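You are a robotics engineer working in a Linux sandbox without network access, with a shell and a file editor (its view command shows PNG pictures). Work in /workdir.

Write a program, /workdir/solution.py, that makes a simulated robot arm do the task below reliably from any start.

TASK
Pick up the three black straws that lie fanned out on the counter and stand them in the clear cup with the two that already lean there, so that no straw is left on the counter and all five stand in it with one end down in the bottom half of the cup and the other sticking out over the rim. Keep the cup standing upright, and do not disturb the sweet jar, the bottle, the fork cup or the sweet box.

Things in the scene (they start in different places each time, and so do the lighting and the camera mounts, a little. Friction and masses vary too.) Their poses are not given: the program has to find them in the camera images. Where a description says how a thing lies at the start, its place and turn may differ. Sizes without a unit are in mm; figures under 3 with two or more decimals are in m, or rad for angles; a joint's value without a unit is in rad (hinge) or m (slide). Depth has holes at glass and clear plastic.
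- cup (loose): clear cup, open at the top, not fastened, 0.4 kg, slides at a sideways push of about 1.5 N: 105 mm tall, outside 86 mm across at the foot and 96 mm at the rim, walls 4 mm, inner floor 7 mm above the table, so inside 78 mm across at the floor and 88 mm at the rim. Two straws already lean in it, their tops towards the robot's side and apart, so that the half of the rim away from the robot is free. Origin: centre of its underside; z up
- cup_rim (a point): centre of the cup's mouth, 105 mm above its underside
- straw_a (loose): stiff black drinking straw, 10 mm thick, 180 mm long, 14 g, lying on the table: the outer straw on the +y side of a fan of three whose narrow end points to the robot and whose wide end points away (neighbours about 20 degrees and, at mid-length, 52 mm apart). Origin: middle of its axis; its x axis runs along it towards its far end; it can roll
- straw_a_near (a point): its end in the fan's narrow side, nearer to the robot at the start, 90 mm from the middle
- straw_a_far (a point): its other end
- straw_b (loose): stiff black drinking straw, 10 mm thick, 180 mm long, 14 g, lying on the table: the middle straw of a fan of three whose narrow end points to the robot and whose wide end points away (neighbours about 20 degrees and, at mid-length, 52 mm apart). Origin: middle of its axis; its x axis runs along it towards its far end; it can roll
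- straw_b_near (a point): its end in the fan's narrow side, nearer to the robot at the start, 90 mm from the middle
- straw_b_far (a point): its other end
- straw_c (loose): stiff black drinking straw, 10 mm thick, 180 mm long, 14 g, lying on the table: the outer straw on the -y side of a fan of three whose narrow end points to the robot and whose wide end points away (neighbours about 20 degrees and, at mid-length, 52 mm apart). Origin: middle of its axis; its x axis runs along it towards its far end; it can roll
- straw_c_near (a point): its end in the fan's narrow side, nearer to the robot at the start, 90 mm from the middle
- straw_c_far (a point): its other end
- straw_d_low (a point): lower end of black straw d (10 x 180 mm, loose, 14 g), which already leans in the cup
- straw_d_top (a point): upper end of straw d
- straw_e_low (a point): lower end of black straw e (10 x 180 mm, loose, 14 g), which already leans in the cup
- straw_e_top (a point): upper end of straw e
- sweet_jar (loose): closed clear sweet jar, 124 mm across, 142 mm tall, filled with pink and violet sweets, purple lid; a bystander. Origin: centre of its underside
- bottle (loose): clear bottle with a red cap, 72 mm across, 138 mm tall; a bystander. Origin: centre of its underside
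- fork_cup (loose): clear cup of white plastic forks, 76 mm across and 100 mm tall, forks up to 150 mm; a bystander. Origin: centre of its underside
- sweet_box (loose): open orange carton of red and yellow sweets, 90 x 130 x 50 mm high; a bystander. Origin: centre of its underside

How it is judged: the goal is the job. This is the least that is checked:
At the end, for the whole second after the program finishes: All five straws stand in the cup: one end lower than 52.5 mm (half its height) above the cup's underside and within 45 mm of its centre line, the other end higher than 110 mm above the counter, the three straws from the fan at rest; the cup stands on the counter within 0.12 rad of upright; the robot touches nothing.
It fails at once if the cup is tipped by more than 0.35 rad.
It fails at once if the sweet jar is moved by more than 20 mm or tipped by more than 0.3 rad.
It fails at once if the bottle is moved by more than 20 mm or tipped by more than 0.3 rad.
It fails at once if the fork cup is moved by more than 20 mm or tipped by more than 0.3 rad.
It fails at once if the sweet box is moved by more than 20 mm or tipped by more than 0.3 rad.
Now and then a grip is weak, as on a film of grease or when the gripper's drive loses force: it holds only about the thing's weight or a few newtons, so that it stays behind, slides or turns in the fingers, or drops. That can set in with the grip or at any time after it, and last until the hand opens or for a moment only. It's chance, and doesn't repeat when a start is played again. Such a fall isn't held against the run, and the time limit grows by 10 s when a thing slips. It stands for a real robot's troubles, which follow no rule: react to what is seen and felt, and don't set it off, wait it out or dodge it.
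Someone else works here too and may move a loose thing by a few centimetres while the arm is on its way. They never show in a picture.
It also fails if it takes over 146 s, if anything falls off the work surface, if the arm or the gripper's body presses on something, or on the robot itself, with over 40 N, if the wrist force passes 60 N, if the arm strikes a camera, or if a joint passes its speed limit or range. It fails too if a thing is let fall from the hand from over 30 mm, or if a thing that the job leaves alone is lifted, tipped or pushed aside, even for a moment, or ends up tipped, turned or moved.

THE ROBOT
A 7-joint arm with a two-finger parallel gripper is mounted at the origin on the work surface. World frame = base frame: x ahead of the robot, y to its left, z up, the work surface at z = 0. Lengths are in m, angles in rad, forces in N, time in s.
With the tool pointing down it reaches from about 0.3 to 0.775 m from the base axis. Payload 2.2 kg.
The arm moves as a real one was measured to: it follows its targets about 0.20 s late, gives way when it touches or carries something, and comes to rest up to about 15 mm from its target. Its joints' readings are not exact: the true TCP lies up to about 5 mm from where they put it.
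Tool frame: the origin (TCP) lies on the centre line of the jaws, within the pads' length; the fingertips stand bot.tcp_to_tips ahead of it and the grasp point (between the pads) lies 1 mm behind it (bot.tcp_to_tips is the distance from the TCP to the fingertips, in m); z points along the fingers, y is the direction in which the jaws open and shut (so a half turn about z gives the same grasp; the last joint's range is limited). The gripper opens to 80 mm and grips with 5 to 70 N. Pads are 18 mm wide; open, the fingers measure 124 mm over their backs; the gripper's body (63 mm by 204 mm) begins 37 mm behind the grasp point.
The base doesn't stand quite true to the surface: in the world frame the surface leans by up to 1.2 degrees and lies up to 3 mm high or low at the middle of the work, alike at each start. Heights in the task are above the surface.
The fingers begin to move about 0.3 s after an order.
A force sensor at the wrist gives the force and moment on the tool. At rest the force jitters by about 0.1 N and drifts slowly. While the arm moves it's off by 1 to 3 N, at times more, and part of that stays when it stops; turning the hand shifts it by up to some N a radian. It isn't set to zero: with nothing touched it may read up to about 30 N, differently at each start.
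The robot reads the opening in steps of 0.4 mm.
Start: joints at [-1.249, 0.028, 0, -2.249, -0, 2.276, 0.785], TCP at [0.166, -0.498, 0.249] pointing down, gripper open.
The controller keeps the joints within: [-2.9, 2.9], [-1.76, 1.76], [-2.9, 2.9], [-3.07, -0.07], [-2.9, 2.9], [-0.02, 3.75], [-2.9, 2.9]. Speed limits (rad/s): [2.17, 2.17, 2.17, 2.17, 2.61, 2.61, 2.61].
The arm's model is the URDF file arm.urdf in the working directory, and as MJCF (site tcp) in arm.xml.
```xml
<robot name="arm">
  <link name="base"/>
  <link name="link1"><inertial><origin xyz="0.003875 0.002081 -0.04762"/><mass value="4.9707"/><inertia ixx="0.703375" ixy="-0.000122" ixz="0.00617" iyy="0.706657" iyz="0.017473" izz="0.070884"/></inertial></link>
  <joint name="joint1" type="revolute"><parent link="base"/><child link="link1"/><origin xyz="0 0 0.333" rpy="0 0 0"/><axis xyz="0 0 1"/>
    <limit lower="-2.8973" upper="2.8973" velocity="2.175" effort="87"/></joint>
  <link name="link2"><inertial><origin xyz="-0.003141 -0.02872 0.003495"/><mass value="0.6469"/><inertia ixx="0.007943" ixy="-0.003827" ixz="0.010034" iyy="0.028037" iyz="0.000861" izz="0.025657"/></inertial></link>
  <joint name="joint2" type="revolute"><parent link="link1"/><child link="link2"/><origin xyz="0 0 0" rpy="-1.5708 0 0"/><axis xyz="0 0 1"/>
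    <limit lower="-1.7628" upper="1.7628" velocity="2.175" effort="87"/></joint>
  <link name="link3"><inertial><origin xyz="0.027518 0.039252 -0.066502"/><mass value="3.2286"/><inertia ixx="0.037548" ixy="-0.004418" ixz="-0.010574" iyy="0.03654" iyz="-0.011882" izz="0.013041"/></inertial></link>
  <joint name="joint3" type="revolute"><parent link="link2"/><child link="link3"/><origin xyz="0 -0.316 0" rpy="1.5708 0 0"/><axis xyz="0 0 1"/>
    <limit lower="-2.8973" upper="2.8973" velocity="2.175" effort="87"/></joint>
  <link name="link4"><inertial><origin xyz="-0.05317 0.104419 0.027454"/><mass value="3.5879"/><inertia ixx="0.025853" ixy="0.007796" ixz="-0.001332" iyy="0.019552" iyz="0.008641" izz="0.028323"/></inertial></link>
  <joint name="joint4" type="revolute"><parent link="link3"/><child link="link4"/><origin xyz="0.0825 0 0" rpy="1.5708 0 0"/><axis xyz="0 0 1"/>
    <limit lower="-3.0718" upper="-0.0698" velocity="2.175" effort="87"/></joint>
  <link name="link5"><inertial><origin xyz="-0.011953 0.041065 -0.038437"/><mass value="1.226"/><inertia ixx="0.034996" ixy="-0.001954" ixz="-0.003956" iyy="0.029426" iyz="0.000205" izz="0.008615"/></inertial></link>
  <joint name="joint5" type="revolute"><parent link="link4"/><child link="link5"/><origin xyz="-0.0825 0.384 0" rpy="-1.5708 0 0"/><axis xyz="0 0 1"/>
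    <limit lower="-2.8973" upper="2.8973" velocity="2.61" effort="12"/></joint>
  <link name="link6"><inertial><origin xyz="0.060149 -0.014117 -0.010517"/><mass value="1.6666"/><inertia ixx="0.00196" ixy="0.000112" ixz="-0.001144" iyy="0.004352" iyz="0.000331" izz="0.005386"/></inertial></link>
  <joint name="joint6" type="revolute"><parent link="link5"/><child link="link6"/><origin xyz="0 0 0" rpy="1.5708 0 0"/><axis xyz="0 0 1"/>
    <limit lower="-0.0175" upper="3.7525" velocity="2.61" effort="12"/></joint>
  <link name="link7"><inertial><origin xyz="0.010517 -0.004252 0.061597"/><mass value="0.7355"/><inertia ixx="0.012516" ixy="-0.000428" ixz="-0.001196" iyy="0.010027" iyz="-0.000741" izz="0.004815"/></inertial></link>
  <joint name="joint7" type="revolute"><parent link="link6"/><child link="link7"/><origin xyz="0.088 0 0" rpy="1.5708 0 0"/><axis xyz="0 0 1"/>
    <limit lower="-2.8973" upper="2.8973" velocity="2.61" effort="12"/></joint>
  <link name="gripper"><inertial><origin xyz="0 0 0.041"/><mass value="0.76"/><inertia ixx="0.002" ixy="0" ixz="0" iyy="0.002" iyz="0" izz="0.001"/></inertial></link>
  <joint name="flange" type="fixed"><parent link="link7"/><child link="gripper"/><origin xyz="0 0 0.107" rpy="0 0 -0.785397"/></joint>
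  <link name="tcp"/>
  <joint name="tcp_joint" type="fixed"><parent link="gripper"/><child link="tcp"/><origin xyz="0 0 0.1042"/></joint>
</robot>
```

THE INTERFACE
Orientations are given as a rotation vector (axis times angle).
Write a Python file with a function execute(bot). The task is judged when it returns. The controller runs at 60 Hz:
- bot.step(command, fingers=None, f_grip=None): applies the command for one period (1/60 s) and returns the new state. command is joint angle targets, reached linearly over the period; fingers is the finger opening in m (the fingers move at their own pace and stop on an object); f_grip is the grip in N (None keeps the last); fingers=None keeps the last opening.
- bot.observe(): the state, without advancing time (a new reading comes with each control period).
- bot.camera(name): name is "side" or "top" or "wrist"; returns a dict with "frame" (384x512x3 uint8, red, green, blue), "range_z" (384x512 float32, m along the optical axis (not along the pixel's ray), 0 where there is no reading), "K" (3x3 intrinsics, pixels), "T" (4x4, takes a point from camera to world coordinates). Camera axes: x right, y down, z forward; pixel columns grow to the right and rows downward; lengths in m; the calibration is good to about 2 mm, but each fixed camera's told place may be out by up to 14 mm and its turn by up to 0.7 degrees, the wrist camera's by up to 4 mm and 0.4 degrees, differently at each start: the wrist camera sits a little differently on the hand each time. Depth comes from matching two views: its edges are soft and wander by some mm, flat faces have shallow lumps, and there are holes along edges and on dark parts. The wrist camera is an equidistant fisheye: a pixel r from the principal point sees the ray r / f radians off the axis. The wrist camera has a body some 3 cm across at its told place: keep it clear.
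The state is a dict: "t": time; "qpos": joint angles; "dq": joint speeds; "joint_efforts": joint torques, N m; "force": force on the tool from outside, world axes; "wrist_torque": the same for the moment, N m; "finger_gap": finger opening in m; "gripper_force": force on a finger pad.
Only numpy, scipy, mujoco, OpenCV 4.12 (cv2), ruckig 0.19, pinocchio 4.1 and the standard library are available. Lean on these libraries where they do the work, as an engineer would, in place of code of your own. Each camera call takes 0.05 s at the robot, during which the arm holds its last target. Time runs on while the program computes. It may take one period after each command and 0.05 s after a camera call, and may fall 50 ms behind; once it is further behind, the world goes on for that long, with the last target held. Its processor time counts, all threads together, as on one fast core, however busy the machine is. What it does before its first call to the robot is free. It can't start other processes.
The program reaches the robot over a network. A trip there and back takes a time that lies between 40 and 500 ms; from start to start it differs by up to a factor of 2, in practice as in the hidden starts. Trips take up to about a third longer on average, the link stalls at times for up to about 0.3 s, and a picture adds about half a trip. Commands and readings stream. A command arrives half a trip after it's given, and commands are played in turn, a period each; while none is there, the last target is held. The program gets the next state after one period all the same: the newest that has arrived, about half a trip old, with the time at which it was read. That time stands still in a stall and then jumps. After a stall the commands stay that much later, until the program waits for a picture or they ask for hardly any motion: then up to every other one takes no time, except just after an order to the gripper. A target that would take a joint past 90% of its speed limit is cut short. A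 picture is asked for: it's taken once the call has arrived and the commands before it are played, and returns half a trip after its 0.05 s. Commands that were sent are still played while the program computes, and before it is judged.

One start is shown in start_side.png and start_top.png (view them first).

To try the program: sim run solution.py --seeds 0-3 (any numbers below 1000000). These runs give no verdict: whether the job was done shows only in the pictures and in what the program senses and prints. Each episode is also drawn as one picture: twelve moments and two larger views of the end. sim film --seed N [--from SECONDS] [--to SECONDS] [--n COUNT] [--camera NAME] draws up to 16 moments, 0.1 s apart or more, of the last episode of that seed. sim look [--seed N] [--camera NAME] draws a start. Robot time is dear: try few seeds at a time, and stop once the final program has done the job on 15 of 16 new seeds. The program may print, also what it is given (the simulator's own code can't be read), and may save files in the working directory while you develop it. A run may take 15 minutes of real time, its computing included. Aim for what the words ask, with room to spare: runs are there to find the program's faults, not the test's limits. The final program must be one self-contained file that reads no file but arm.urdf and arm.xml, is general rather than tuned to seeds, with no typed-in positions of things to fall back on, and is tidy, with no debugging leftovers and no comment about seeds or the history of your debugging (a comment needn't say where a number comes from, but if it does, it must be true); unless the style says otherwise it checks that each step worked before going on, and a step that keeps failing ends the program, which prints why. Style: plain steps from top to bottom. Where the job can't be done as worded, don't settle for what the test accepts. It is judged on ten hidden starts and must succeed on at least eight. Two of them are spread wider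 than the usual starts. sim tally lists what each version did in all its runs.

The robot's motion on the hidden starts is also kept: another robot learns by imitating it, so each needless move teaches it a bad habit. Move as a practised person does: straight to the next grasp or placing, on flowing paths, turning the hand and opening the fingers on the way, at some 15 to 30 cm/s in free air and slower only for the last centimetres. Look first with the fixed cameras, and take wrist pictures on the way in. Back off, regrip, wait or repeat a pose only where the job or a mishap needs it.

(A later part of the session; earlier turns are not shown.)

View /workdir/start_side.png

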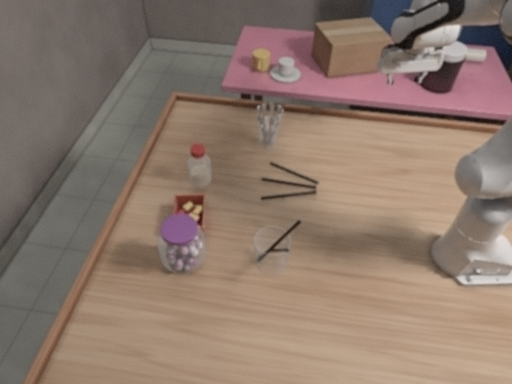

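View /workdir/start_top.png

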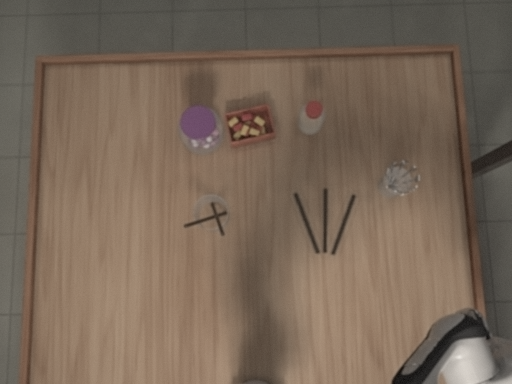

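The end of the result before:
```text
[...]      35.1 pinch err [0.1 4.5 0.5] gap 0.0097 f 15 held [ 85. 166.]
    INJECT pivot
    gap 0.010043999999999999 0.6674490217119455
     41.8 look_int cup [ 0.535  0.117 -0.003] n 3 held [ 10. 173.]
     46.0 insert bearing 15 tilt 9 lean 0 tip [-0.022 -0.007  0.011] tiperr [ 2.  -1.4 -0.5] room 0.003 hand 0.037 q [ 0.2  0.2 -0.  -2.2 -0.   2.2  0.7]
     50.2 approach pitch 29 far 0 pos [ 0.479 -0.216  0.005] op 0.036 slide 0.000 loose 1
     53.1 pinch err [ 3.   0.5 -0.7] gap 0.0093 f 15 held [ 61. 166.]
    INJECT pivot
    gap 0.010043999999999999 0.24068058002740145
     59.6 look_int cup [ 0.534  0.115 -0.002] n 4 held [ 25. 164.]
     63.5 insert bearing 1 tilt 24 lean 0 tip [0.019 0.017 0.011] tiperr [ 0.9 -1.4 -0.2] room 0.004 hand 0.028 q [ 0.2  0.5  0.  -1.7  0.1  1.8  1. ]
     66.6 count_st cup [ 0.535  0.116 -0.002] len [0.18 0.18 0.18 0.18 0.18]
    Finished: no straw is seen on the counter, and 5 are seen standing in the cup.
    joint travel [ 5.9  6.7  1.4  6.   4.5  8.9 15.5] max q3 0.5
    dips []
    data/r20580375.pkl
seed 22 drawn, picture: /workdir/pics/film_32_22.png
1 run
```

```bash
cd /workdir; sed -n 1,470p solution.py
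```

```bash
cd /workdir; sed -n '471,$p' solution.py
```

```text
"""Stand the loose black straws in the clear cup.

Each straw is pinched near one end with the hand pitched along it, swung upright on the way to
the cup, slid down the freest line between the straws already there and let go at the floor.
A straw is kept as a pair of points, its two ends.
"""
from collections import deque, namedtuple

import cv2
import numpy as np
import pinocchio as pin
from scipy.optimize import least_squares

DT = 1 / 60
UP = np.array([0.0, 0.0, 1.0])

STRAW_COUNT, LOOSE_COUNT = 5, 3
STRAW_LENGTH, STRAW_RADIUS = 0.180, 0.005
CUP_HEIGHT, CUP_FLOOR, CUP_WALL = 0.105, 0.007, 0.004
CUP_FOOT_RADIUS, CUP_RIM_RADIUS = 0.043, 0.048
TALLEST = 0.195   # nothing on the counter reaches higher

PAD_HALF_WIDTH, PAD_TIP, PAD_TOP = 0.009, 0.008, -0.010   # tool frame
OPENING, RELEASE_OPENING, GRIP = 0.036, 0.030, 15.0
FREE_SPEED, NEAR_SPEED, LAST_SPEED = 0.28, 0.16, 0.06
MAX_MISHAPS = 8


class Mishap(Exception):
    """A step did not work. Looking again and repeating it may help."""


def unit(v):
    return v / np.linalg.norm(v, axis=-1, keepdims=True)


def heading(angle):
    return np.stack([np.cos(angle), np.sin(angle), np.zeros_like(angle)], axis=-1)


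def grid(radius, step):
    """Horizontal offsets that fill a disc."""
    ticks = np.arange(-round(radius / step), round(radius / step) + 1) * step
    points = np.array([(x, y, 0.0) for x in ticks for y in ticks])
    return points[np.linalg.norm(points, axis=1) <= radius]


def line_distance(points, origins, directions):
    """Distance of each point (columns) from each line (rows)."""
    along = directions @ points.T - np.sum(origins * directions, axis=1)[:, None]
    square = np.sum(points ** 2, axis=1) - 2 * origins @ points.T + np.sum(origins ** 2, axis=1)[:, None]
    return np.sqrt(np.maximum(square - along ** 2, 0))


def shortfall(value, wanted, scale):
    return (np.maximum(wanted - value, 0) / scale) ** 2


def points_along(straws, count=19):
    return np.vstack([np.empty((0, 3))] + [np.linspace(*straw, count) for straw in straws])


# ---------------------------------------------------------------- kinematics

MODEL = pin.buildModelFromUrdf("arm.urdf")
DATA = MODEL.createData()
TCP = MODEL.getFrameId("tcp")
JOINT_PACE = np.array([0.9, 0.9, 0.9, 1.0, 1.4, 1.4, 1.6])   # rad/s
JOINT_SHARE = np.array([1, 1, 0.03, 1, 1, 1, 1])             # the elbow swings out only when it must


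def forward(q):
    pin.forwardKinematics(MODEL, DATA, q)
    pose = pin.updateFramePlacement(MODEL, DATA, TCP)
    return pose.translation.copy(), pose.rotation.copy()


def jacobian(q):
    return pin.computeFrameJacobian(MODEL, DATA, q, TCP, pin.LOCAL_WORLD_ALIGNED)


def inverse(pos, rot, q, margin):
    """Joint angles near q that put the tool at a pose, or None."""
    low, high = MODEL.lowerPositionLimit + margin, MODEL.upperPositionLimit - margin
    q = np.clip(q, low, high)
    for _ in range(40):
        now_pos, now_rot = forward(q)
        error = np.concatenate([pos - now_pos, pin.log3(rot @ now_rot.T)])
        if np.abs(error).max() < 2e-4:
            return q
        jac = jacobian(q)
        for _ in range(2):
            weighted = jac * JOINT_SHARE
            step = weighted.T @ np.linalg.solve(weighted @ jac.T + 5e-5 * np.eye(6), error)
            blocked = ((q <= low) & (step < 0)) | ((q >= high) & (step > 0))
            if not blocked.any():
                break
            jac = jac * ~blocked
        q = np.clip(q + step * min(1, 0.4 / (np.abs(step).max() + 1e-9)), low, high)
    return None


def raised(q, height):
    """Joint angles near q with the tool lifted straight up to a height; the hand may tilt a little."""
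    goal = np.append(forward(q)[0][:2], height)
    for _ in range(4):
        jac = jacobian(q)[:3]
        weighted = jac * JOINT_SHARE
        q = q + weighted.T @ np.linalg.solve(weighted @ jac.T + 1e-3 * np.eye(3), goal - forward(q)[0])
    return np.clip(q, MODEL.lowerPositionLimit + 0.07, MODEL.upperPositionLimit - 0.07)


def effort(q_from, q_to):
    """Rough duration of a joint move."""
    return np.linalg.norm((q_to - q_from) / JOINT_PACE)


def awkwardness(q):
    """Cost of an elbow swung out or stretched, a wrung wrist and joints near their limits."""
    slack = np.minimum(q - MODEL.lowerPositionLimit, MODEL.upperPositionLimit - q)
    return (4 * q[2] ** 2 + shortfall(-q[3], 1.2, 0.4) + shortfall(-abs(q[4]), -1.3, 0.4)
            + np.sum(shortfall(slack, 0.25, 0.15)))


def postures(pos, rot):
    """Elbow-up solutions for a pose, with the last joint turned one way or the other."""
    bearing = np.arctan2(pos[1], pos[0])
    spin = (bearing + np.pi / 4 - np.arctan2(rot[0, 1], -rot[1, 1]) + np.pi) % (2 * np.pi) - np.pi
    spins = [spin] + [spin - np.sign(spin) * 2 * np.pi] * int(abs(spin) > 2.0)
    found = [inverse(pos, rot, np.array([bearing, 0.3, 0, -2.1, 0, 2.4, s]), 0.14) for s in spins]
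    return [q for q in found if q is not None and abs(q[2]) < 0.75]


def straight(q, pos, rot):
    """Joint waypoints that take the tool from q to a pose in a straight line, or None."""
    start_pos, start_rot = forward(q)
    turn = pin.log3(rot @ start_rot.T)
    count = 1 + int(max(np.linalg.norm(pos - start_pos) / 0.02, np.linalg.norm(turn) / 0.08))
    path = [q]
    for s in np.arange(1, count + 1) / count:
        q = inverse(start_pos + s * (pos - start_pos), pin.exp3(s * turn) @ start_rot, q, 0.07)
        if q is None or np.abs(q - path[-1]).max() > 0.4:
            return None
        path.append(q)
    return path[1:]


def straight_legs(q, stops, rot):
    """Legs of (joint waypoints, speed) from q through stops of (position, speed), or None."""
    legs = []
    for pos, speed in stops:
        path = straight(q, pos, rot)
        if path is None:
            return None
        legs.append((path, speed))
        q = path[-1]
    return legs


def pitched(direction, pitch):
    """Tool rotation with the jaws across a direction and the fingers tilted towards it."""
    across = unit(np.cross(direction, UP))
    normal = np.cross(across, direction)
    z = np.sin(pitch) * direction - np.cos(pitch) * normal
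    return np.column_stack([np.cross(across, z), across, z])


# ---------------------------------------------------------------- motion

class Arm:
    """Plays smooth paths, with the soft controller's lag and friction made up for."""

    # Spring, damper and friction of the arm, fitted to logged moves.
    STIFFNESS = np.diag([45, 40, 60, 21, 35, 26, 15])
    TOOL_STIFFNESS = np.diag([300] * 3 + [10] * 3)
    DAMPING = np.diag([5.5, 8.7, 8.0, 5.5, 4.2, 2.6, 2.0])
    TOOL_DAMPING = np.diag([30] * 3 + [1.8] * 3)
    FRICTION = np.array([0.8, 1.15, 0.5, 0.8, 1.1, 0.68, 0.35])
    BIAS = np.array([-0.4, -1.05, -0.2, 0.4, -0.12, 0.0, 0.03])
    SMOOTHING = np.hanning(33)[1:-1] / np.hanning(33).sum()

    def __init__(self, bot):
        self.bot = bot
        self.state = bot.observe()
        self.q = self.state["qpos"].copy()
        self.recent = deque([self.q], maxlen=60)
        self.rub = np.zeros(7)
        self.bias = np.zeros(7)
        self.trim = np.zeros(7)
        self.offsets = np.zeros(7)   # true joint angles less their readings
        self.opening = None
        self.home = self.q
        self.exit = None             # the pose by which to leave a tight place

    @property
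    def gap(self):
        return self.state["finger_gap"]

    @property
    def joints(self):
        return self.state["qpos"] + self.offsets

    def pose(self):
        return forward(self.joints)

    def set_offsets(self, offsets):
        self.q, self.offsets = self.q + offsets - self.offsets, offsets
        self.recent = deque([self.q], maxlen=self.recent.maxlen)

    def tick(self, q, dq=np.zeros(7), ddq=np.zeros(7), learn=True):
        jac = jacobian(q)
        stiffness = self.STIFFNESS + jac.T @ self.TOOL_STIFFNESS @ jac
        damping = self.DAMPING + jac.T @ self.TOOL_DAMPING @ jac
        inertial = pin.rnea(MODEL, DATA, q, dq, ddq).copy() - pin.computeGeneralizedGravity(MODEL, DATA, q)
        self.rub = np.clip(self.rub + np.clip(dq * DT / 0.002, -0.25, 0.25), -1, 1)
        self.bias += 0.1 * (self.BIAS - self.bias)
        if learn:
            # Readings are late by an unknown time: compare with the nearest recent target.
            misses = np.array(self.recent) - self.joints
            miss = misses[np.argmin(np.sum(misses @ stiffness * misses, axis=1))]
            self.trim = np.clip(self.trim + DT * np.clip(stiffness @ miss, -0.8, 0.8), -1.2, 1.2)
        torque = inertial + damping @ dq + self.FRICTION * self.rub + self.bias + self.trim
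        target = np.clip(q - self.offsets + np.linalg.solve(stiffness, torque),
                         MODEL.lowerPositionLimit + 0.03, MODEL.upperPositionLimit - 0.03)
        self.state = self.bot.step(target, self.opening, GRIP)
        self.q = q
        self.recent.append(q)

    def hold(self, seconds, until=lambda: False):
        for _ in range(round(seconds / DT)):
            if until():
                break
            self.tick(self.q, learn=False)

    def way_out(self):
        """Joint waypoints out of the tight place the hand is in, if any."""
        if self.exit is None or forward(self.q)[0][2] > self.exit[0][2]:
            return []
        return straight(self.q, *self.exit) or []

    def move(self, *legs, stop_if=lambda: False):
        """Flow through legs of (joint waypoints, tool speed). False if stop_if cut it short."""
        knots, times = [self.q], [0.0]
        for waypoints, speed in legs:
            for q in waypoints:
                length = np.linalg.norm(forward(q)[0] - forward(knots[-1])[0])
                times.append(times[-1] + max(length / speed, np.max(np.abs(q - knots[-1]) / JOINT_PACE), 1e-4))
                knots.append(q)
        width = len(self.SMOOTHING)
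        clock = np.arange(-width * DT, times[-1] + (width + 1) * DT, DT)
        raw = np.column_stack([np.interp(clock, times, joint) for joint in np.transpose(knots)])
        i, end, finished = 1, len(raw) - width, True
        while i < end:
            if finished and stop_if():
                raw[i + width:] = raw[i + width - 1]
                end, finished = min(end, i + width + 1), False
            before, q, after = (self.SMOOTHING @ raw[k:k + width] for k in (i - 1, i, i + 1))
            self.tick(q, (after - before) / (2 * DT), (after - 2 * q + before) / DT ** 2)
            i += 1
        return finished

    def picture(self, name):
        shot = self.bot.camera(name)
        self.state = self.bot.observe()
        self.recent = deque([self.q], maxlen=self.recent.maxlen)
        return shot


# ---------------------------------------------------------------- seeing

class View:
    """A picture turned into world points, with their heights above the counter."""

    def __init__(self, shot, fisheye=False):
        k, pose, depth = shot["K"], shot["T"], shot["range_z"]
        self.k, self.axes, self.fisheye = k, pose[:3, :3], fisheye
        rows, cols = np.indices(depth.shape, dtype=np.float32)
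        x, y = (cols - float(k[0, 2])) / float(k[0, 0]), (rows - float(k[1, 2])) / float(k[1, 1])
        if fisheye:
            angle = np.hypot(x, y) + 1e-6
            x, y = x * np.tan(angle) / angle, y * np.tan(angle) / angle
        self.eye = pose[:3, 3]
        self.rays = np.dstack([x, y, np.ones_like(x)]) @ self.axes.T
        self.points = self.eye + self.rays * depth[..., None]
        self.valid = depth > 0

        sample = self.points[::6, ::6][self.valid[::6, ::6]]
        sample = sample[np.abs(sample[:, 2]) < 0.06]
        design = np.column_stack([sample[:, :2], np.ones(len(sample))])
        self.plane = np.array([0, 0, np.median(sample[:, 2])])
        for tolerance in (0.025, 0.012, 0.006, 0.004):
            flat = np.abs(design @ self.plane - sample[:, 2]) < tolerance
            self.plane = np.linalg.lstsq(design[flat], sample[flat, 2], rcond=None)[0]
        self.heights = self.height(self.points)

        red, green, blue = cv2.split(cv2.blur(shot["frame"], (3, 3) if fisheye else (1, 1)))
        value, least = cv2.max(cv2.max(red, green), blue), cv2.min(cv2.min(red, green), blue)
        size = 45 if fisheye else 11
        around = cv2.morphologyEx(cv2.blur(value, (3, 3)), cv2.MORPH_CLOSE, np.ones((size, size), np.uint8))
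        self.black = self.valid & (value < 0.68 * around) & (least > 0.5 * value)
        if fisheye:   # drop the soft edges, whose depth lies between a thing and its background
            box = np.ones((3, 3), np.uint8)
            self.crisp = self.valid & (cv2.dilate(depth, box) - cv2.erode(np.where(self.valid, depth, 9), box) < 0.015)
            self.black &= self.crisp

    def by_robot(self):
        """Pixels on or beside anything taller than the things on the counter."""
        return cv2.dilate((self.valid & (self.heights > TALLEST)).astype(np.uint8), np.ones((7, 7), np.uint8)) > 0

    def seen_towards(self, points):
        """The point that the picture shows in the direction of each point; nan if none."""
        local = (points - self.eye) @ self.axes
        off_axis = np.linalg.norm(local[:, :2], axis=1) + 1e-9
        scale = np.arctan2(off_axis, local[:, 2]) / off_axis if self.fisheye else 1 / local[:, 2]
        cols, rows = np.round(local[:, :2] * scale[:, None] * np.diag(self.k)[:2] + self.k[:2, 2]).astype(int).T
        inside = (rows >= 0) & (rows < self.valid.shape[0]) & (cols >= 0) & (cols < self.valid.shape[1])
        rows, cols = rows * inside, cols * inside
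        return np.where((inside & self.valid[rows, cols])[:, None], self.points[rows, cols], np.nan)

    def heights_towards(self, points):
        return self.height(self.seen_towards(points))

    def height(self, points):
        return points[..., 2] - points[..., :2] @ self.plane[:2] - self.plane[2]

    def on_counter(self, point):
        return point - self.height(point)[..., None] * UP

    def straw_points(self, mask):
        """Masked points, pushed from the straws' skin to their axes and thinned evenly."""
        points = self.points[mask] + 0.8 * STRAW_RADIUS * self.fisheye * unit(self.rays[mask])
        cells = np.floor(points / 0.0025).astype(np.int64) @ [1 << 40, 1 << 20, 1]
        return points[np.unique(cells, return_index=True)[1]]


def fit_segments(points, shortest, tolerance=0.006, limit=12):
    """Straight runs in a point cloud, strongest first (RANSAC)."""
    rng = np.random.default_rng(0)
    segments = []
    for _ in range(limit):
        if len(points) < 20:
            break
        sample = points[rng.permutation(len(points))[:700]]
        first, second = sample[rng.integers(len(sample), size=(2, 400))]
        span = np.linalg.norm(second - first, axis=1)
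        usable = (span > 0.02) & (span < STRAW_LENGTH)
        if not usable.any():
            break
        origins, directions = first[usable], unit((second - first)[usable])
        fit = np.maximum(1 - (line_distance(sample, origins, directions) / tolerance) ** 2, 0)
        best = np.argmax(fit.sum(axis=1))
        centre, direction = origins[best], directions[best]
        for _ in range(3):
            distance = line_distance(points, centre[None], direction[None])[0]
            along = (points - centre) @ direction
            runs = np.sort(along[distance < tolerance])
            run = max(np.split(runs, 1 + np.flatnonzero(np.diff(runs) > 0.035)), key=len)
            within = (along >= run[0]) & (along <= run[-1])
            inliers = points[within & (distance < tolerance)]
            centre = inliers.mean(axis=0)
            direction = np.linalg.svd(inliers - centre, full_matrices=False)[2][0]
        ends = np.percentile((inliers - centre) @ direction, [0.5, 99.5])
        if len(inliers) >= 20 and ends[1] - ends[0] > shortest:
            segments.append(centre + ends[:, None] * direction)
        points = points[~(within & (distance < 1.6 * tolerance))]
    return segments


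def find_cup(view, guess, search):
    """Centre of the cup's underside, from the outline of its hole in the depth picture, or None."""
    holes = cv2.medianBlur((~view.valid).astype(np.uint8), 3)
    outlines = cv2.findContours(holes, cv2.RETR_EXTERNAL, cv2.CHAIN_APPROX_NONE)[0]
    cols, rows = np.vstack([np.empty((0, 1, 2), int)] + [o for o in outlines if len(o) > 25])[:, 0].T
    rays = view.rays[rows, cols][~view.by_robot()[rows, cols]]
    rays = rays[rays[:, 2] < -0.2]
    guess = view.on_counter(guess)
    foot, rim = (view.eye[:2] + rays[:, :2] * (guess[2] + z - view.eye[2]) / rays[:, 2:] for z in (0, CUP_HEIGHT))
    near = np.flatnonzero(np.linalg.norm((foot + rim) / 2 - guess[:2], axis=1) < search + 0.11)
    if len(near) < 40:
        return None
    near = near[::1 + len(near) // 500]
    foot, run = foot[near], (rim - foot)[near]

    def outside(centre):
        """How far each outline ray passes outside the wall of a cup standing there."""
        offset = foot - centre[..., None, :2]
        level = np.clip(-np.sum(offset * run, axis=-1) / (np.sum(run ** 2, axis=-1) + 1e-9), 0, 1)
        radius = CUP_FOOT_RADIUS + level * (CUP_RIM_RADIUS - CUP_FOOT_RADIUS)
        return np.linalg.norm(offset + level[..., None] * run, axis=-1) - radius

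    centres = guess + grid(search, 0.005)
    centre = centres[np.argmax(np.sum(np.exp(-(outside(centres) / 0.004) ** 2), axis=1))]
    centre = least_squares(outside, centre[:2], loss="arctan", f_scale=0.003, x_scale=0.01).x
    touching = np.abs(outside(centre)) < 0.003
    bearing = np.arctan2(*(foot + run / 2 - centre)[touching].T)
    if len(np.unique(np.floor(bearing / (np.pi / 8)))) < 8:
        return None
    return view.on_counter(np.append(centre, 0))


def cup_has_moved(view, cup):
    """True if the counter shows where the cup's wall should block the depth."""
    wall = cup + (CUP_HEIGHT - 0.01) * UP + (CUP_RIM_RADIUS - 0.005) * heading(np.linspace(0, 2 * np.pi, 48))
    return np.sum(np.abs(view.heights_towards(wall)) < 0.01) >= 6


def stands_in(straw, cup):
    low, top = straw[np.argsort(straw[:, 2])]
    direction = unit(top - low)
    if direction[2] < 0.6:
        return False
    middle = low + direction * (cup[2] + 0.6 * CUP_HEIGHT - low[2]) / direction[2]
    return np.linalg.norm((middle - cup)[:2]) < CUP_RIM_RADIUS


def find_standing(view, cup, ignore=False):
    """The straws in the cup, each as (low end, top end)."""
    near = np.linalg.norm(view.points[..., :2] - cup[:2], axis=-1) < 0.095
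    mask = view.black & near & (view.heights > 0.015) & (view.heights < TALLEST) & ~np.asarray(ignore)
    standing = []
    for segment in fit_segments(view.straw_points(mask), shortest=0.03, limit=7):
        if stands_in(segment, cup):
            low, top = segment[np.argsort(segment[:, 2])]
            direction = unit(top - low)
            low = low + direction * (cup[2] + CUP_FLOOR + 0.003 - low[2]) / direction[2]
            standing.append(np.array([low, low + direction * max(STRAW_LENGTH, np.linalg.norm(top - low))]))
    return standing


def find_loose(view, cup, ignore=False):
    """The straws within reach that do not stand in the cup."""
    reach = np.linalg.norm(view.points[..., :2], axis=-1)
    lowest, shortest = (0.005, 0.08) if view.fisheye else (-0.01, 0.15)
    mask = view.black & (view.heights > lowest) & (view.heights < 0.13) & (reach > 0.2) & (reach < 0.87)
    loose = []
    for straw in fit_segments(view.straw_points(mask & ~np.asarray(ignore)), shortest):
        length, direction = np.linalg.norm(straw[1] - straw[0]), unit(straw[1] - straw[0])
        if length > STRAW_LENGTH + 0.02 or abs(direction[2]) > 0.7 or stands_in(straw, cup):
            continue
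        # Unlike the shadow along the counter's edge, a straw has counter on both sides.
        across = unit(np.cross(direction, UP))
        beside = np.array([view.heights_towards(np.linspace(*straw, 20) + side * across)
                           for side in (-0.02, 0.02, -0.045, 0.045)])
        if np.mean(np.abs(beside[:2]) < 0.008, axis=1).min() < 0.2 or np.mean(beside < -0.05, axis=1).max() > 0.3:
            continue
        # If one end is hidden, measure from the other.
        in_view = [np.any(view.heights_towards(end + np.outer([0.006, 0.008, 0.010], way)) < view.height(end))
                   for end, way in zip(straw, (-direction, direction))]
        middle = straw.mean(axis=0)
        if in_view[0] != in_view[1] and length < STRAW_LENGTH - 0.008:
            middle += direction * (STRAW_LENGTH - length) / 2 * (1 if in_view[0] else -1)
        elif length < STRAW_LENGTH - 0.025:
            continue
        loose.append(middle + np.outer([-0.5, 0.5], direction) * STRAW_LENGTH)
    return loose


def find_bystanders(view, cup):
    """Points that fill everything else that stands on the counter."""
    from_cup = np.linalg.norm(view.points[..., :2] - cup[:2], axis=-1)
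    straw_like = cv2.dilate(view.black.astype(np.uint8), np.ones((5, 5), np.uint8)) > 0
    keep = (view.valid & (view.heights > 0.02) & ~view.by_robot() & (from_cup > np.where(straw_like, 0.1, 0.055))
            & (np.linalg.norm(view.points[..., :2], axis=-1) > 0.25) & (np.abs(view.points[..., :2]).max(axis=-1) < 1))
    cell = 0.015
    cells = tuple(np.round((view.points[keep][:, :2] + 1) / cell).astype(int).T)
    tops, counts = np.zeros((2, round(2 / cell) + 2, round(2 / cell) + 2), np.float32)
    np.maximum.at(tops, cells, view.heights[keep])
    np.add.at(counts, cells, 1)
    _, blobs, stats, _ = cv2.connectedComponentsWithStats((counts >= 4).astype(np.uint8))
    tops[(blobs == 0) | (stats[blobs, cv2.CC_STAT_AREA] < 4)] = 0
```

```text
    # The clear bodies, which give no depth, are about a cell wider than the lids and caps on them.
    tops = np.maximum(tops, cv2.dilate(tops * (tops > 0.1), cv2.getStructuringElement(cv2.MORPH_CROSS, (3, 3))))
    return np.array([(i * cell - 1, j * cell - 1, z)
                     for i, j in np.argwhere(tops > 0) for z in np.arange(tops[i, j], 0.01, -0.03)])


def mount_error(local, gap):
    """Where the wrist camera sees the open pads (points in the tool frame), less where they are."""
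    x, y, z = local.T
    pads = local[(np.abs(x) < 0.015) & (np.abs(z + 0.005) < 0.01) & (np.abs(np.abs(y) - gap / 2 - 0.004) < 0.012)]
    middle = (np.percentile(pads[pads[:, 1] > 0, 1], 10) + np.percentile(pads[pads[:, 1] < 0, 1], 90)) / 2
    pads = pads[np.abs(np.abs(pads[:, 1] - middle) - gap / 2 - 0.004) < 0.002]
    return np.array([np.percentile(pads[:, 0], 85) - PAD_HALF_WIDTH, middle, np.percentile(pads[:, 2], 20) - PAD_TOP])


def find_held(view, pos, rot):
    """The straw in the fingers as (tail, tip) in the tool frame, or None."""
    local = (view.points - pos) @ rot
    reach = np.linalg.norm(local, axis=-1)
    between_jaws = view.crisp & (np.abs(local[..., 1]) < 0.0035) & (reach < 0.18) & (local[..., 2] > -0.03)
    points = (view.straw_points(between_jaws & (reach > 0.018)) - pos) @ rot
    for segment in fit_segments(points * [1, 0, 1], shortest=0.025, tolerance=0.0025, limit=4):
        direction = unit(segment[1] - segment[0])
        direction *= np.sign(direction @ segment.mean(axis=0))
        origin = segment[0] - (segment[0] @ direction) * direction
        skin = local[between_jaws]
        skin = skin[line_distance(skin, origin[None], direction[None])[0] < 0.007]
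        if np.linalg.norm(origin) < 0.015 and np.sum(skin @ direction < 0.025) > 50:
            break
    else:
        return None
    tail = 0.001 - np.sort(skin @ direction)[10]
    # If the tail runs on behind the gripper's body, better press the tip down than let it fall.
    beyond = origin - np.outer(tail + np.arange(1, 4) * 0.001, direction) + STRAW_RADIUS * np.cross([0, 1, 0], direction)
    if tail > 0.017 and np.any((view.seen_towards(pos + beyond @ rot.T) - pos) @ rot[:, 2] < -0.035):
        tail += 0.010
    return origin + np.outer([-tail, STRAW_LENGTH - tail], direction)


class WristCamera:
    """Calibrated wrist pictures.

    The pads show where the camera sits on the hand. The counter, which must come out as the same
    plane from every posture, shows the joints' reading errors and the turn of the camera.
    """

    # Expected sizes of the unknowns: seven joint offsets, the camera's turn, the plane's slopes and height.
    SPREAD = np.array([0.003] * 4 + [0.01] * 3 + [0.004] * 3 + [0.007, 0.007, 0.05])

    def __init__(self, arm, slopes):
        self.arm = arm
        self.rows = list(np.diag(1 / self.SPREAD))
        self.values = list(np.concatenate([np.zeros(10), slopes, [0]]) / self.SPREAD)
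        shot = arm.picture("wrist")
        hand = pin.SE3(*arm.pose()[::-1]).homogeneous
        self.told = np.linalg.inv(hand) @ shot["T"]
        view = View(shot, fisheye=True)
        self.mount = self.told.copy()
        self.mount[:3, 3] -= mount_error((view.points[view.valid] - hand[:3, 3]) @ hand[:3, :3], arm.gap)
        self.calibrate(shot)

    def calibrate(self, shot):
        """Learn from a picture. Returns the corrected poses of the hand and the camera at its time."""
        hand = shot["T"] @ np.linalg.inv(self.told)
        pos, rot = hand[:3, 3], hand[:3, :3]
        plane = View({**shot, "T": hand @ self.mount}, fisheye=True).plane
        jac = jacobian(self.arm.state["qpos"])
        turn = np.hstack([jac[3:], rot])
        rise = np.append(jac[2], np.zeros(3))
        if np.abs(plane[:2]).max() < 0.05:
            self.rows += [np.append(turn[1], [1, 0, 0]) / 0.0015, np.append(-turn[0], [0, 1, 0]) / 0.0015,
                          np.append(-rise, [pos[0], pos[1], 1]) / 0.001]
            self.values += [plane[0] / 0.0015, plane[1] / 0.0015, (plane[:2] @ pos[:2] + plane[2]) / 0.001]
        errors = np.linalg.lstsq(np.array(self.rows), np.array(self.values), rcond=None)[0]
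        self.arm.set_offsets(errors[:7])
        pos, rot = pos + jac[:3] @ errors[:7], pin.exp3(jac[3:] @ errors[:7]) @ rot
        return pos, rot, pin.SE3(rot @ pin.exp3(errors[7:10]), pos).homogeneous @ self.mount

    def look(self):
        """A view, with the tool's position and rotation when it was taken."""
        shot = self.arm.picture("wrist")
        pos, rot, camera = self.calibrate(shot)
        return View({**shot, "T": camera}, fisheye=True), pos, rot


class Scene:
    """What is known about the counter: the cup, the standing and the loose straws, the bystanders."""

    def __init__(self, arm):
        self.arm = arm
        self.offset = None    # the top camera's error, as measured by the wrist camera
        top = View(arm.picture("top"))
        self.wrist = WristCamera(arm, top.plane[:2])
        tops = top.points[top.black & (top.heights > 0.07) & (top.heights < TALLEST)][:2000]
        if len(tops) == 0:
            raise Mishap("no straws are seen standing in a cup")
        crowd = np.sum(np.linalg.norm(tops[:, None] - tops, axis=2) < 0.08, axis=1)
        self.cup = find_cup(top, np.median(tops[crowd > 0.6 * crowd.max()], axis=0), 0.08)
        if self.cup is None:
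            raise Mishap("the cup is not seen")
        level = self.cup[2] * UP
        self.bystanders = find_bystanders(top, self.cup)
        self.standing = [straw - level for straw in find_standing(top, self.cup)]
        self.loose = [straw - top.on_counter(straw) * UP for straw in find_loose(top, self.cup)]
        self.cup = self.cup - level

    def look_for_straws(self):
        """Update the loose straws from a wrist picture, and return those it shows."""
        view, pos, rot = self.wrist.look()
        local = (view.points - pos) @ rot
        seen = find_loose(view, self.cup, ignore=(local[..., 2] < 0.02) & (np.abs(local[..., 0]) < 0.04))
        self.align(seen)
        pairs = sorted((mismatch(new, old), i, j) for i, new in enumerate(seen) for j, old in enumerate(self.loose))
        same = {}
        for distance, i, j in pairs:
            if distance < 0.07 and i not in same and j not in same.values():
                same[i] = j
        self.loose = seen + [old for j, old in enumerate(self.loose) if j not in same.values()]
        return seen

    def look_at_cup(self, view, ignore=False):
        cup = find_cup(view, self.cup, 0.075)
        if cup is None:
            raise Mishap("the cup is not in view")
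        self.cup, self.standing = cup, find_standing(view, cup, ignore)

    def forget(self, straw):
        self.loose = [other for other in self.loose if mismatch(other, straw) > 0.004]

    def align(self, seen):
        """Shift what the top camera saw by its error, given the loose straws seen from the wrist."""
        if self.offset is None and seen and self.loose:
            known = np.mean(self.loose, axis=1)
            shifts = (np.mean(seen, axis=1)[:, None] - known).reshape(-1, 3)
            votes = np.sum(np.linalg.norm(shifts[:, None] - shifts, axis=2) < 0.008, axis=1)
            best = np.argmax(votes - np.linalg.norm(shifts, axis=1))
            self.offset = shifts[best] * (np.linalg.norm(shifts[best]) < 0.04)
            self.cup, self.bystanders = self.cup + self.offset, self.bystanders + self.offset
            self.loose = [straw + self.offset for straw in self.loose]
            self.standing = [straw + self.offset for straw in self.standing]

    def survey(self):
        """Look for loose straws with both fixed cameras."""
        self.loose = []
        for name in ("top", "side"):
            view = View(self.arm.picture(name))
            for straw in find_loose(view, self.cup):
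                straw = straw - view.on_counter(straw) * UP
                if name == "top" and self.offset is not None:
                    straw = straw + self.offset
                if all(mismatch(straw, other) > 0.045 for other in self.loose):
                    self.loose.append(straw)

    def cup_points(self):
        ring = heading(np.linspace(0, 2 * np.pi, 24, endpoint=False)) * CUP_RIM_RADIUS
        walls = [self.cup + ring + z * UP for z in np.linspace(CUP_HEIGHT, 0.01, 5)]
        straws = points_along(self.standing)
        return np.vstack(walls + [straws[straws[:, 2] > self.cup[2] + CUP_HEIGHT]])

    def obstacles(self):
        return np.vstack([self.bystanders, self.cup_points(), OWN_BASE])


def mismatch(straw, other):
    """Distance between the ends of two straws, whichever way round fits better."""
    return min(np.linalg.norm(straw - ends, axis=1).mean() for ends in (other, other[::-1]))


# ---------------------------------------------------------------- planning

Grasp = namedtuple("Grasp", "straw pos rot back opening slide")
TAIL = 0.014             # length of straw left behind the pads
APPROACH = 0.11          # from the look at a straw to its grasp
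LANDINGS = [(OPENING, 0, 0), (0.026, 0, 1), (0.024, 0.025, 4), (0.024, 0.045, 5), (0.024, 0.065, 6)]   # opening, slide, cost
ENTRY_HEIGHT = 0.20      # of the straw's tip, where it joins its line into the cup
LOOKOUT_HEIGHT = 0.34    # of the tool, for a look into the cup
OWN_BASE = np.array([0.12 * heading(a) + z * UP for a in np.arange(-2, 2.1, 0.25) for z in np.arange(0, 0.4, 0.04)])
ARM_BALLS = [(7, (0, 0, 0), 0.06), (6, (0, 0, 0), 0.07), (5, (0, 0.08, -0.02), 0.06), (5, (0, 0.04, -0.13), 0.065)]


def hand_clearance(pos, rot, points, opening):
    """Distance of the hand, at one pose or many, from the nearest point."""
    if len(points) == 0:
        return np.ones(pos.shape[:-1])
    boxes = np.array([   # centre and half size
        [(0, 0, -0.002), (0.0105, opening / 2 + 0.015, 0.010)],    # fingertips
        [(0, 0, -0.026), (0.012, opening / 2 + 0.024, 0.014)],     # fingers
        [(0, 0, -0.073), (0.032, 0.102, 0.035)],                   # body
        [(0.057, -0.009, -0.084), (0.027, 0.019, 0.019)],          # camera
        [(0, 0.02, -0.135), (0.046, 0.07, 0.03)]])                 # wrist
    local = (points - pos[..., None, :]) @ rot
    outside = np.maximum(np.abs(local[..., None, :] - boxes[:, 0]) - boxes[:, 1], 0)
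    return np.sqrt(np.einsum("...i,...i", outside, outside).min(axis=(-1, -2)))


def clearance(q, points, opening, held=None):
    """Distance of the hand, the forearm and any straw held from the nearest point."""
    pos, rot = forward(q)
    points = points[np.sum((points - pos) ** 2, axis=1) < 0.45 ** 2]
    if len(points) == 0:
        return 1.0
    balls = [(DATA.oMi[joint].act(np.array(centre, float)), radius) for joint, centre, radius in ARM_BALLS]
    if held is not None:
        balls += [(pos + rot @ point, 0.008) for point in np.linspace(*held, 8)]
    gaps = [np.sqrt(np.sum((points - centre) ** 2, axis=1).min()) - radius for centre, radius in balls]
    return min(hand_clearance(pos, rot, points, opening), *gaps)


def route(q_from, q_to, points, opening, held=None):
    """Joint waypoints from one posture to another: direct if that is clear, else over the top."""
    wanted = min(0.04, *(clearance(q, points, opening, held) - 0.005 for q in (q_from, q_to)))
    best, best_gap = None, -np.inf
    for heights in ((0, 0), (0.2, 0), (0, 0.2), (0.2, 0.2), (0.27, 0), (0, 0.27), (0.27, 0.27), (0.35, 0.35)):
        vias = [raised(q, height) for q, height in zip((q_from, q_to), heights) if forward(q)[0][2] < height]
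        corners = [q_from, *vias, q_to]
        path = [q for a, b in zip(corners, corners[1:]) for q in np.linspace(a, b, 3 + int(5 * effort(a, b)))[1:]]
        gap = min(clearance(q, points, opening, held) for q in path)
        if gap > best_gap:
            best, best_gap = path, gap
        if gap >= wanted:
            break
    return best


def grasp_options(straws, scene):
    """Ways to pinch the straws near an end, as (cost, grasp), cheapest first."""
    obstacles = scene.obstacles()
    options = []
    for straw in straws:
        near = obstacles[np.linalg.norm(obstacles - straw.mean(axis=0), axis=1) < 0.36]
        neighbours = points_along([other for other in scene.loose if mismatch(other, straw) > 0.004], 37)
        for ends in (straw, straw[::-1]):
            direction = unit(ends[1] - ends[0])
            for pitch in np.radians([35, 29, 22, 14, 5]):
                rot = pitched(direction, pitch)
                # The pads' lowest corner comes down level with the straw's underside.
                drop = PAD_HALF_WIDTH * np.sin(pitch) + PAD_TIP * np.cos(pitch)
                pos = ends[0] + TAIL * direction + (drop - STRAW_RADIUS) * UP
                # Where a neighbour is too close, the fingers come down further along and slide to the end.
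                squeeze, opening, slide = min(
                    (shortfall(hand_clearance(pos + slide * direction, rot, neighbours, opening), 0.010, 0.0015) + extra,
                     opening, slide) for opening, slide, extra in LANDINGS)
                for back, extra in ((-rot[:, 2], 0), (UP, 0.2)):
                    way_in = pos + slide * direction + np.outer(np.linspace(0, APPROACH, 4), back)
                    gap = hand_clearance(np.vstack([way_in, pos]), rot, near, opening).min()
                    if gap > 0.004:
                        cost = shortfall(pitch, np.radians(36), np.radians(12)) + shortfall(gap, 0.032, 0.008)
                        options.append((cost + squeeze + extra, Grasp(ends, pos, rot, back, opening, slide * direction)))
    return sorted(options, key=lambda option: option[0])


def choose_grasp(q_now, scene):
    """The best grasp of any loose straw, and the posture from which to look at it."""
    obstacles = scene.obstacles()
    best, best_cost = None, np.inf
    for cost, grasp in grasp_options(scene.loose, scene):
        if cost > best_cost - 0.5:
            break
        for q in postures(grasp.pos, grasp.rot):
            way_out = straight(q, grasp.pos + grasp.slide + APPROACH * grasp.back, grasp.rot)
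            gap = clearance(q, obstacles, grasp.opening)
            if way_out is not None and gap > 0.004:
                total = (cost + 0.3 * effort(q_now, way_out[-1]) + 2 * effort(way_out[-1], q)
                         + max(awkwardness(q), awkwardness(way_out[-1])) + shortfall(gap, 0.02, 0.005))
                if total < best_cost:
                    best, best_cost = (grasp, way_out[-1]), total
    if best is None:
        raise Mishap("no loose straw can be reached with room for the hand")
    return best


def refine_grasp(q_now, planned, seen, scene):
    """The best grasp close to the planned one on the straws as seen from nearby: (grasp, legs), or None."""
    obstacles = scene.obstacles()
    best, best_cost = None, np.inf
    for cost, grasp in grasp_options(seen, scene):
        cost += 60 * np.linalg.norm(grasp.pos - planned.pos)
        if grasp.rot[:, 1] @ planned.rot[:, 1] < 0.6 or cost > best_cost - 0.5:
            continue
        landing = grasp.pos + grasp.slide
        stops = [(landing + 0.04 * grasp.back, NEAR_SPEED), (grasp.pos - 0.001 * UP, LAST_SPEED)]
        if grasp.slide.any():
            stops[1:1] = [(landing + 0.002 * UP, LAST_SPEED), (grasp.pos + 0.001 * UP, LAST_SPEED)]
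        legs = straight_legs(q_now, stops, grasp.rot)
        if legs is not None:
            end = legs[-1][0][-1]
            gap = clearance(end, obstacles, grasp.opening)
            total = cost + 2 * effort(q_now, end) + awkwardness(end) + shortfall(gap, 0.02, 0.005)
            if gap > 0.004 and total < best_cost:
                best, best_cost = (grasp, legs), total
    return best


def insertion_options(scene, held, max_lean):
    """For each side of the cup the hand may take, the best final pose: (cost, bearing, pos, rot)."""
    floor = scene.cup + (CUP_FLOOR + 0.004) * UP
    tips, mouths = grid(0.031, 0.006), grid(0.034, 0.006)
    tips, mouths = np.repeat(tips, len(mouths), axis=0), np.tile(mouths, (len(tips), 1))
    wall_gap = np.minimum(CUP_FOOT_RADIUS - np.linalg.norm(tips, axis=1),
                          CUP_RIM_RADIUS - np.linalg.norm(mouths, axis=1)) - CUP_WALL - STRAW_RADIUS
    tips = floor + tips
    downs = unit(tips - (scene.cup + CUP_HEIGHT * UP + mouths))
    line_cost = shortfall(wall_gap, 0.009, 0.003)
    if scene.standing:
        straw_gap = line_distance(points_along(scene.standing), tips, downs).min(axis=1) - 2 * STRAW_RADIUS
        line_cost += shortfall(straw_gap, 0.0075, 0.003)
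    # A straw let go already leaning has less far to topple.
    lean = np.arccos(-downs[:, 2])
    line_cost += shortfall(lean, np.radians(18), np.radians(10)) + shortfall(-lean, -max_lean, np.radians(2))

    along = unit(held[1] - held[0])
    in_tool = np.column_stack([along, [0, 1, 0], np.cross(along, [0, 1, 0])])
    cup_points = scene.cup_points()
    cup_points = cup_points[cup_points[:, 2] > scene.cup[2] + 0.09]
    options = []
    for bearing in np.radians(np.arange(0, 360, 15)):
        level = np.cross(heading(bearing), UP)
        across = unit(level - (downs @ level)[:, None] * downs)
        rots = np.stack([downs, across, np.cross(downs, across)], axis=2) @ in_tool.T
        cost = (line_cost + shortfall(-np.arccos(-rots[:, 2, 2]), -np.radians(38), np.radians(15))
                + (across[:, 2] / 0.25) ** 2)
        few = np.argsort(cost)[:30]
        places = tips[few] - rots[few] @ held[1]
        cost = cost[few] + shortfall(hand_clearance(places, rots[few], cup_points, RELEASE_OPENING), 0.021, 0.005)
        best = np.argmin(cost)
        options.append((cost[best], bearing, places[best], rots[few[best]]))
    return sorted(options, key=lambda option: option[0])


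def insertion_legs(q, pos, rot, held):
    """Legs from q to above the cup, into its mouth and down to the final pose, or None."""
    down = rot @ unit(held[1] - held[0])
    rises = ((ENTRY_HEIGHT - CUP_FLOOR, FREE_SPEED), (0.045, 0.13), (0, LAST_SPEED))
    return straight_legs(q, [(pos + down * rise / down[2], speed) for rise, speed in rises], rot)


def choose_insertion(scene, held, max_lean, q_now, starts):
    """The best (start, legs) into the cup; starts(bearing) lists the postures it may begin from."""
    obstacles = np.vstack([scene.bystanders, OWN_BASE])
    best, best_cost = None, np.inf
    for cost, bearing, pos, rot in insertion_options(scene, held, max_lean):
        if cost > best_cost - 2:
            break
        for start in starts(bearing):
            legs = insertion_legs(start, pos, rot, held)
            if legs is not None:
                entry, end = legs[0][0][-1], legs[-1][0][-1]
                gap = clearance(end, obstacles, RELEASE_OPENING)
                total = (cost + 2 * (effort(q_now, start) + effort(start, end))
                         + max(awkwardness(entry), awkwardness(end)) + shortfall(gap, 0.032, 0.008))
                if gap > 0.008 and total < best_cost:
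                    best, best_cost = (start, legs), total
    if best is None:
        raise Mishap("no way into the cup is within reach")
    return best


def cup_lookouts(scene, bearing, pos_now):
    """Postures above the cup, a little to one side so that the held straw does not hide it."""
    rot = pitched(heading(bearing), np.radians(-15))
    side = rot[:, 1] * (0.07 if rot[:, 1] @ (pos_now - scene.cup) > 0 else -0.095)
    return postures(scene.cup + LOOKOUT_HEIGHT * UP + side + 0.01 * heading(bearing), rot)


# ---------------------------------------------------------------- the steps

def holding(arm):
    return 0.005 < arm.gap < 0.014


def firm(arm):
    return arm.state["gripper_force"] > 0.6 * GRIP


def check_holding(arm):
    if not holding(arm):
        raise Mishap("the straw slipped out of the fingers")


def travel(arm, scene, goal, held=None):
    """Leave the present place and flow on to a posture; stop if the held straw is lost."""
    way_out = arm.way_out()
    onward = route(([arm.q] + way_out)[-1], goal, scene.obstacles(), OPENING, held)
    if arm.move((way_out, NEAR_SPEED), (onward, FREE_SPEED), stop_if=lambda: held is not None and not holding(arm)):
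        arm.exit = None


def approach_straw(arm, scene):
    """Go to just above the best straw and look again. Returns the corrected grasp and the legs to it."""
    grasp, lookout = choose_grasp(arm.q, scene)
    arm.opening = RELEASE_OPENING if arm.exit else grasp.opening
    travel(arm, scene, lookout)
    seen = scene.look_for_straws()
    best = refine_grasp(arm.q, grasp, seen, scene)
    if best is not None:
        return best
    if not any(mismatch(straw, grasp.straw) < 0.07 for straw in seen):
        scene.loose = [straw for straw in scene.loose if mismatch(straw, grasp.straw) > 0.045]
    raise Mishap("the straw does not lie where it can be taken from here")


def pinch(arm, scene, grasp, legs):
    """Set the fingertips on the counter astride the straw and close them. Returns the straw as held."""
    arm.opening, arm.exit = grasp.opening, (grasp.pos + 0.7 * APPROACH * grasp.back, grasp.rot)
    arm.move(*legs)
    arm.opening = 0.0
    arm.hold(2.5, until=lambda: arm.gap < 0.004 or arm.gap < 0.0105 and arm.state["gripper_force"] > 5)
    pos, rot = arm.pose()
    if not holding(arm) or pos[2] > grasp.pos[2] + 0.004:
        arm.opening = grasp.opening
        arm.hold(2.0, until=lambda: arm.gap > 0.02)
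        raise Mishap("the fingers did not close round the straw")
    scene.forget(grasp.straw)
    return (grasp.straw - grasp.pos) @ grasp.rot


def carry(arm, scene, held, max_lean):
    """Take the straw to above the cup, turning it towards upright on the way."""
    pos = forward(arm.q)[0]
    lookout, _ = choose_insertion(scene, held, max_lean, arm.q, lambda bearing: cup_lookouts(scene, bearing, pos))
    travel(arm, scene, lookout, held)
    check_holding(arm)


def look_into_cup(arm, scene):
    """Measure the cup and the straws in it.

    Returns the straw as it now lies in the fingers, and how far from plumb they can be trusted to hold it.
    """
    view, pos, rot = scene.wrist.look()
    check_holding(arm)
    held = find_held(view, pos, rot)
    if held is None:
        raise Mishap("the held straw is not in view")
    scene.look_at_cup(view, ignore=(np.abs((view.points - pos) @ rot[:, 1]) < 0.009) & (view.heights > 0.16))
    return held, max(np.arccos(-rot[2] @ unit(held[1] - held[0])) - np.radians(10), 0)


def insert(arm, scene, held, max_lean):
    """Slide the straw down to the cup's floor and check that it is there. Returns it, low end first."""
    _, legs = choose_insertion(scene, held, max_lean, arm.q, lambda bearing: [arm.q])
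    arm.exit = forward(legs[0][0][-1])
    was_firm = firm(arm)

    def trouble():
        pos, rot = arm.pose()
        above_rim = (pos + rot @ held[1])[2] > scene.cup[2] + CUP_HEIGHT
        return not holding(arm) or above_rim and was_firm and not firm(arm)

    if not arm.move(*legs, stop_if=trouble):
        raise Mishap("the grip gave way above the cup")
    view, pos, rot = scene.wrist.look()
    check_holding(arm)
    seen = find_held(view, pos, rot)
    tail, tip = pos + (held if seen is None else seen) @ rot.T
    if cup_has_moved(view, scene.cup):
        raise Mishap("the cup has moved")
    mouth = tip + (tail - tip) * (scene.cup[2] + CUP_HEIGHT - tip[2]) / (tail - tip)[2]
    if np.linalg.norm(np.array([tip, mouth])[:, :2] - scene.cup[:2], axis=1).max() > CUP_RIM_RADIUS:
        raise Mishap("the straw is not inside the cup")
    if tip[2] > scene.cup[2] + CUP_FLOOR + 0.015:
        raise Mishap("the straw did not get down to the cup's floor")
    return np.array([tip, tail])


def release(arm, scene, straw):
    """Open the fingers and let the straw settle against the rim."""
    arm.opening = RELEASE_OPENING
    arm.hold(2.0, until=lambda: arm.gap > 0.014)
    if holding(arm):
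        raise Mishap("the fingers did not open")
    lean = unit((straw[1] - straw[0]) * [1, 1, 0] + 1e-6)
    scene.standing.append(straw[0] + np.outer([0, STRAW_LENGTH], unit(0.7 * lean + UP)))
    pos, rot = forward(arm.q)
    for step in (-0.05 * rot[:, 2] + 0.03 * UP, 0.05 * UP):
        if straight(arm.q, pos + step, rot):
            arm.exit = (pos + step, rot)
            break


def stand_one_straw(arm, scene):
    grasp, legs = approach_straw(arm, scene)
    held, max_lean = pinch(arm, scene, grasp, legs), np.pi / 2
    for tries_left in (2, 1, 0):
        try:
            carry(arm, scene, held, max_lean)
            held, max_lean = look_into_cup(arm, scene)
            straw = insert(arm, scene, held, max_lean)
            return release(arm, scene, straw)
        except Mishap as mishap:
            if not (holding(arm) and tries_left):
                raise
            print(f"Trying the cup again: {mishap}.")


def count_standing(arm, scene):
    """Withdraw to above the cup and count the straws in it."""
    pos, rot = forward(arm.q)
    bearing = np.arctan2(rot[0, 1], -rot[1, 1])
    lookouts = [q for turn in (0, -0.5, 0.5, -1, 1) for q in cup_lookouts(scene, bearing + turn, pos)]
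    if not lookouts:
        raise Mishap("the cup cannot be looked into")
    travel(arm, scene, min(lookouts, key=lambda q: effort(arm.q, q)))
    scene.look_at_cup(scene.wrist.look()[0])
    return len(scene.standing)


def search(arm, scene, wanted):
    """Find straws that went astray: from where the arm is if possible, else with it out of the picture."""
    arm.opening = RELEASE_OPENING
    known = scene.loose
    scene.survey()
    scene.loose += [straw for straw in known if all(mismatch(straw, other) > 0.045 for other in scene.loose)]
    if len(scene.loose) < wanted:
        scene.look_for_straws()
    if len(scene.loose) < wanted:
        travel(arm, scene, arm.home)
        scene.survey()


def execute(bot):
    arm = Arm(bot)
    try:
        scene = Scene(arm)
    except Mishap as mishap:
        print(f"Stopping: {mishap}.")
        return
    to_do = LOOSE_COUNT
    for _ in range(MAX_MISHAPS):
        try:
            while to_do > 0:
                if len(scene.loose) < to_do:
                    search(arm, scene, to_do)
                    to_do = min(to_do, len(scene.loose))
                if to_do > 0:
                    stand_one_straw(arm, scene)
                    to_do -= 1
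            standing = count_standing(arm, scene)
            scene.survey()
            if standing < STRAW_COUNT and not scene.loose:
                travel(arm, scene, arm.home)
                scene.survey()
            to_do = len(scene.loose)
            if to_do == 0:
                print(f"Finished: no straw is seen on the counter, and {standing} are seen standing in the cup.")
                return
            raise Mishap("a straw still lies on the counter")
        except Mishap as mishap:
            if holding(arm):
                print(f"Stopping with a straw in hand: {mishap}.")
                return
            print(f"Mishap: {mishap}.")
    print("Stopping: too many mishaps.")
```

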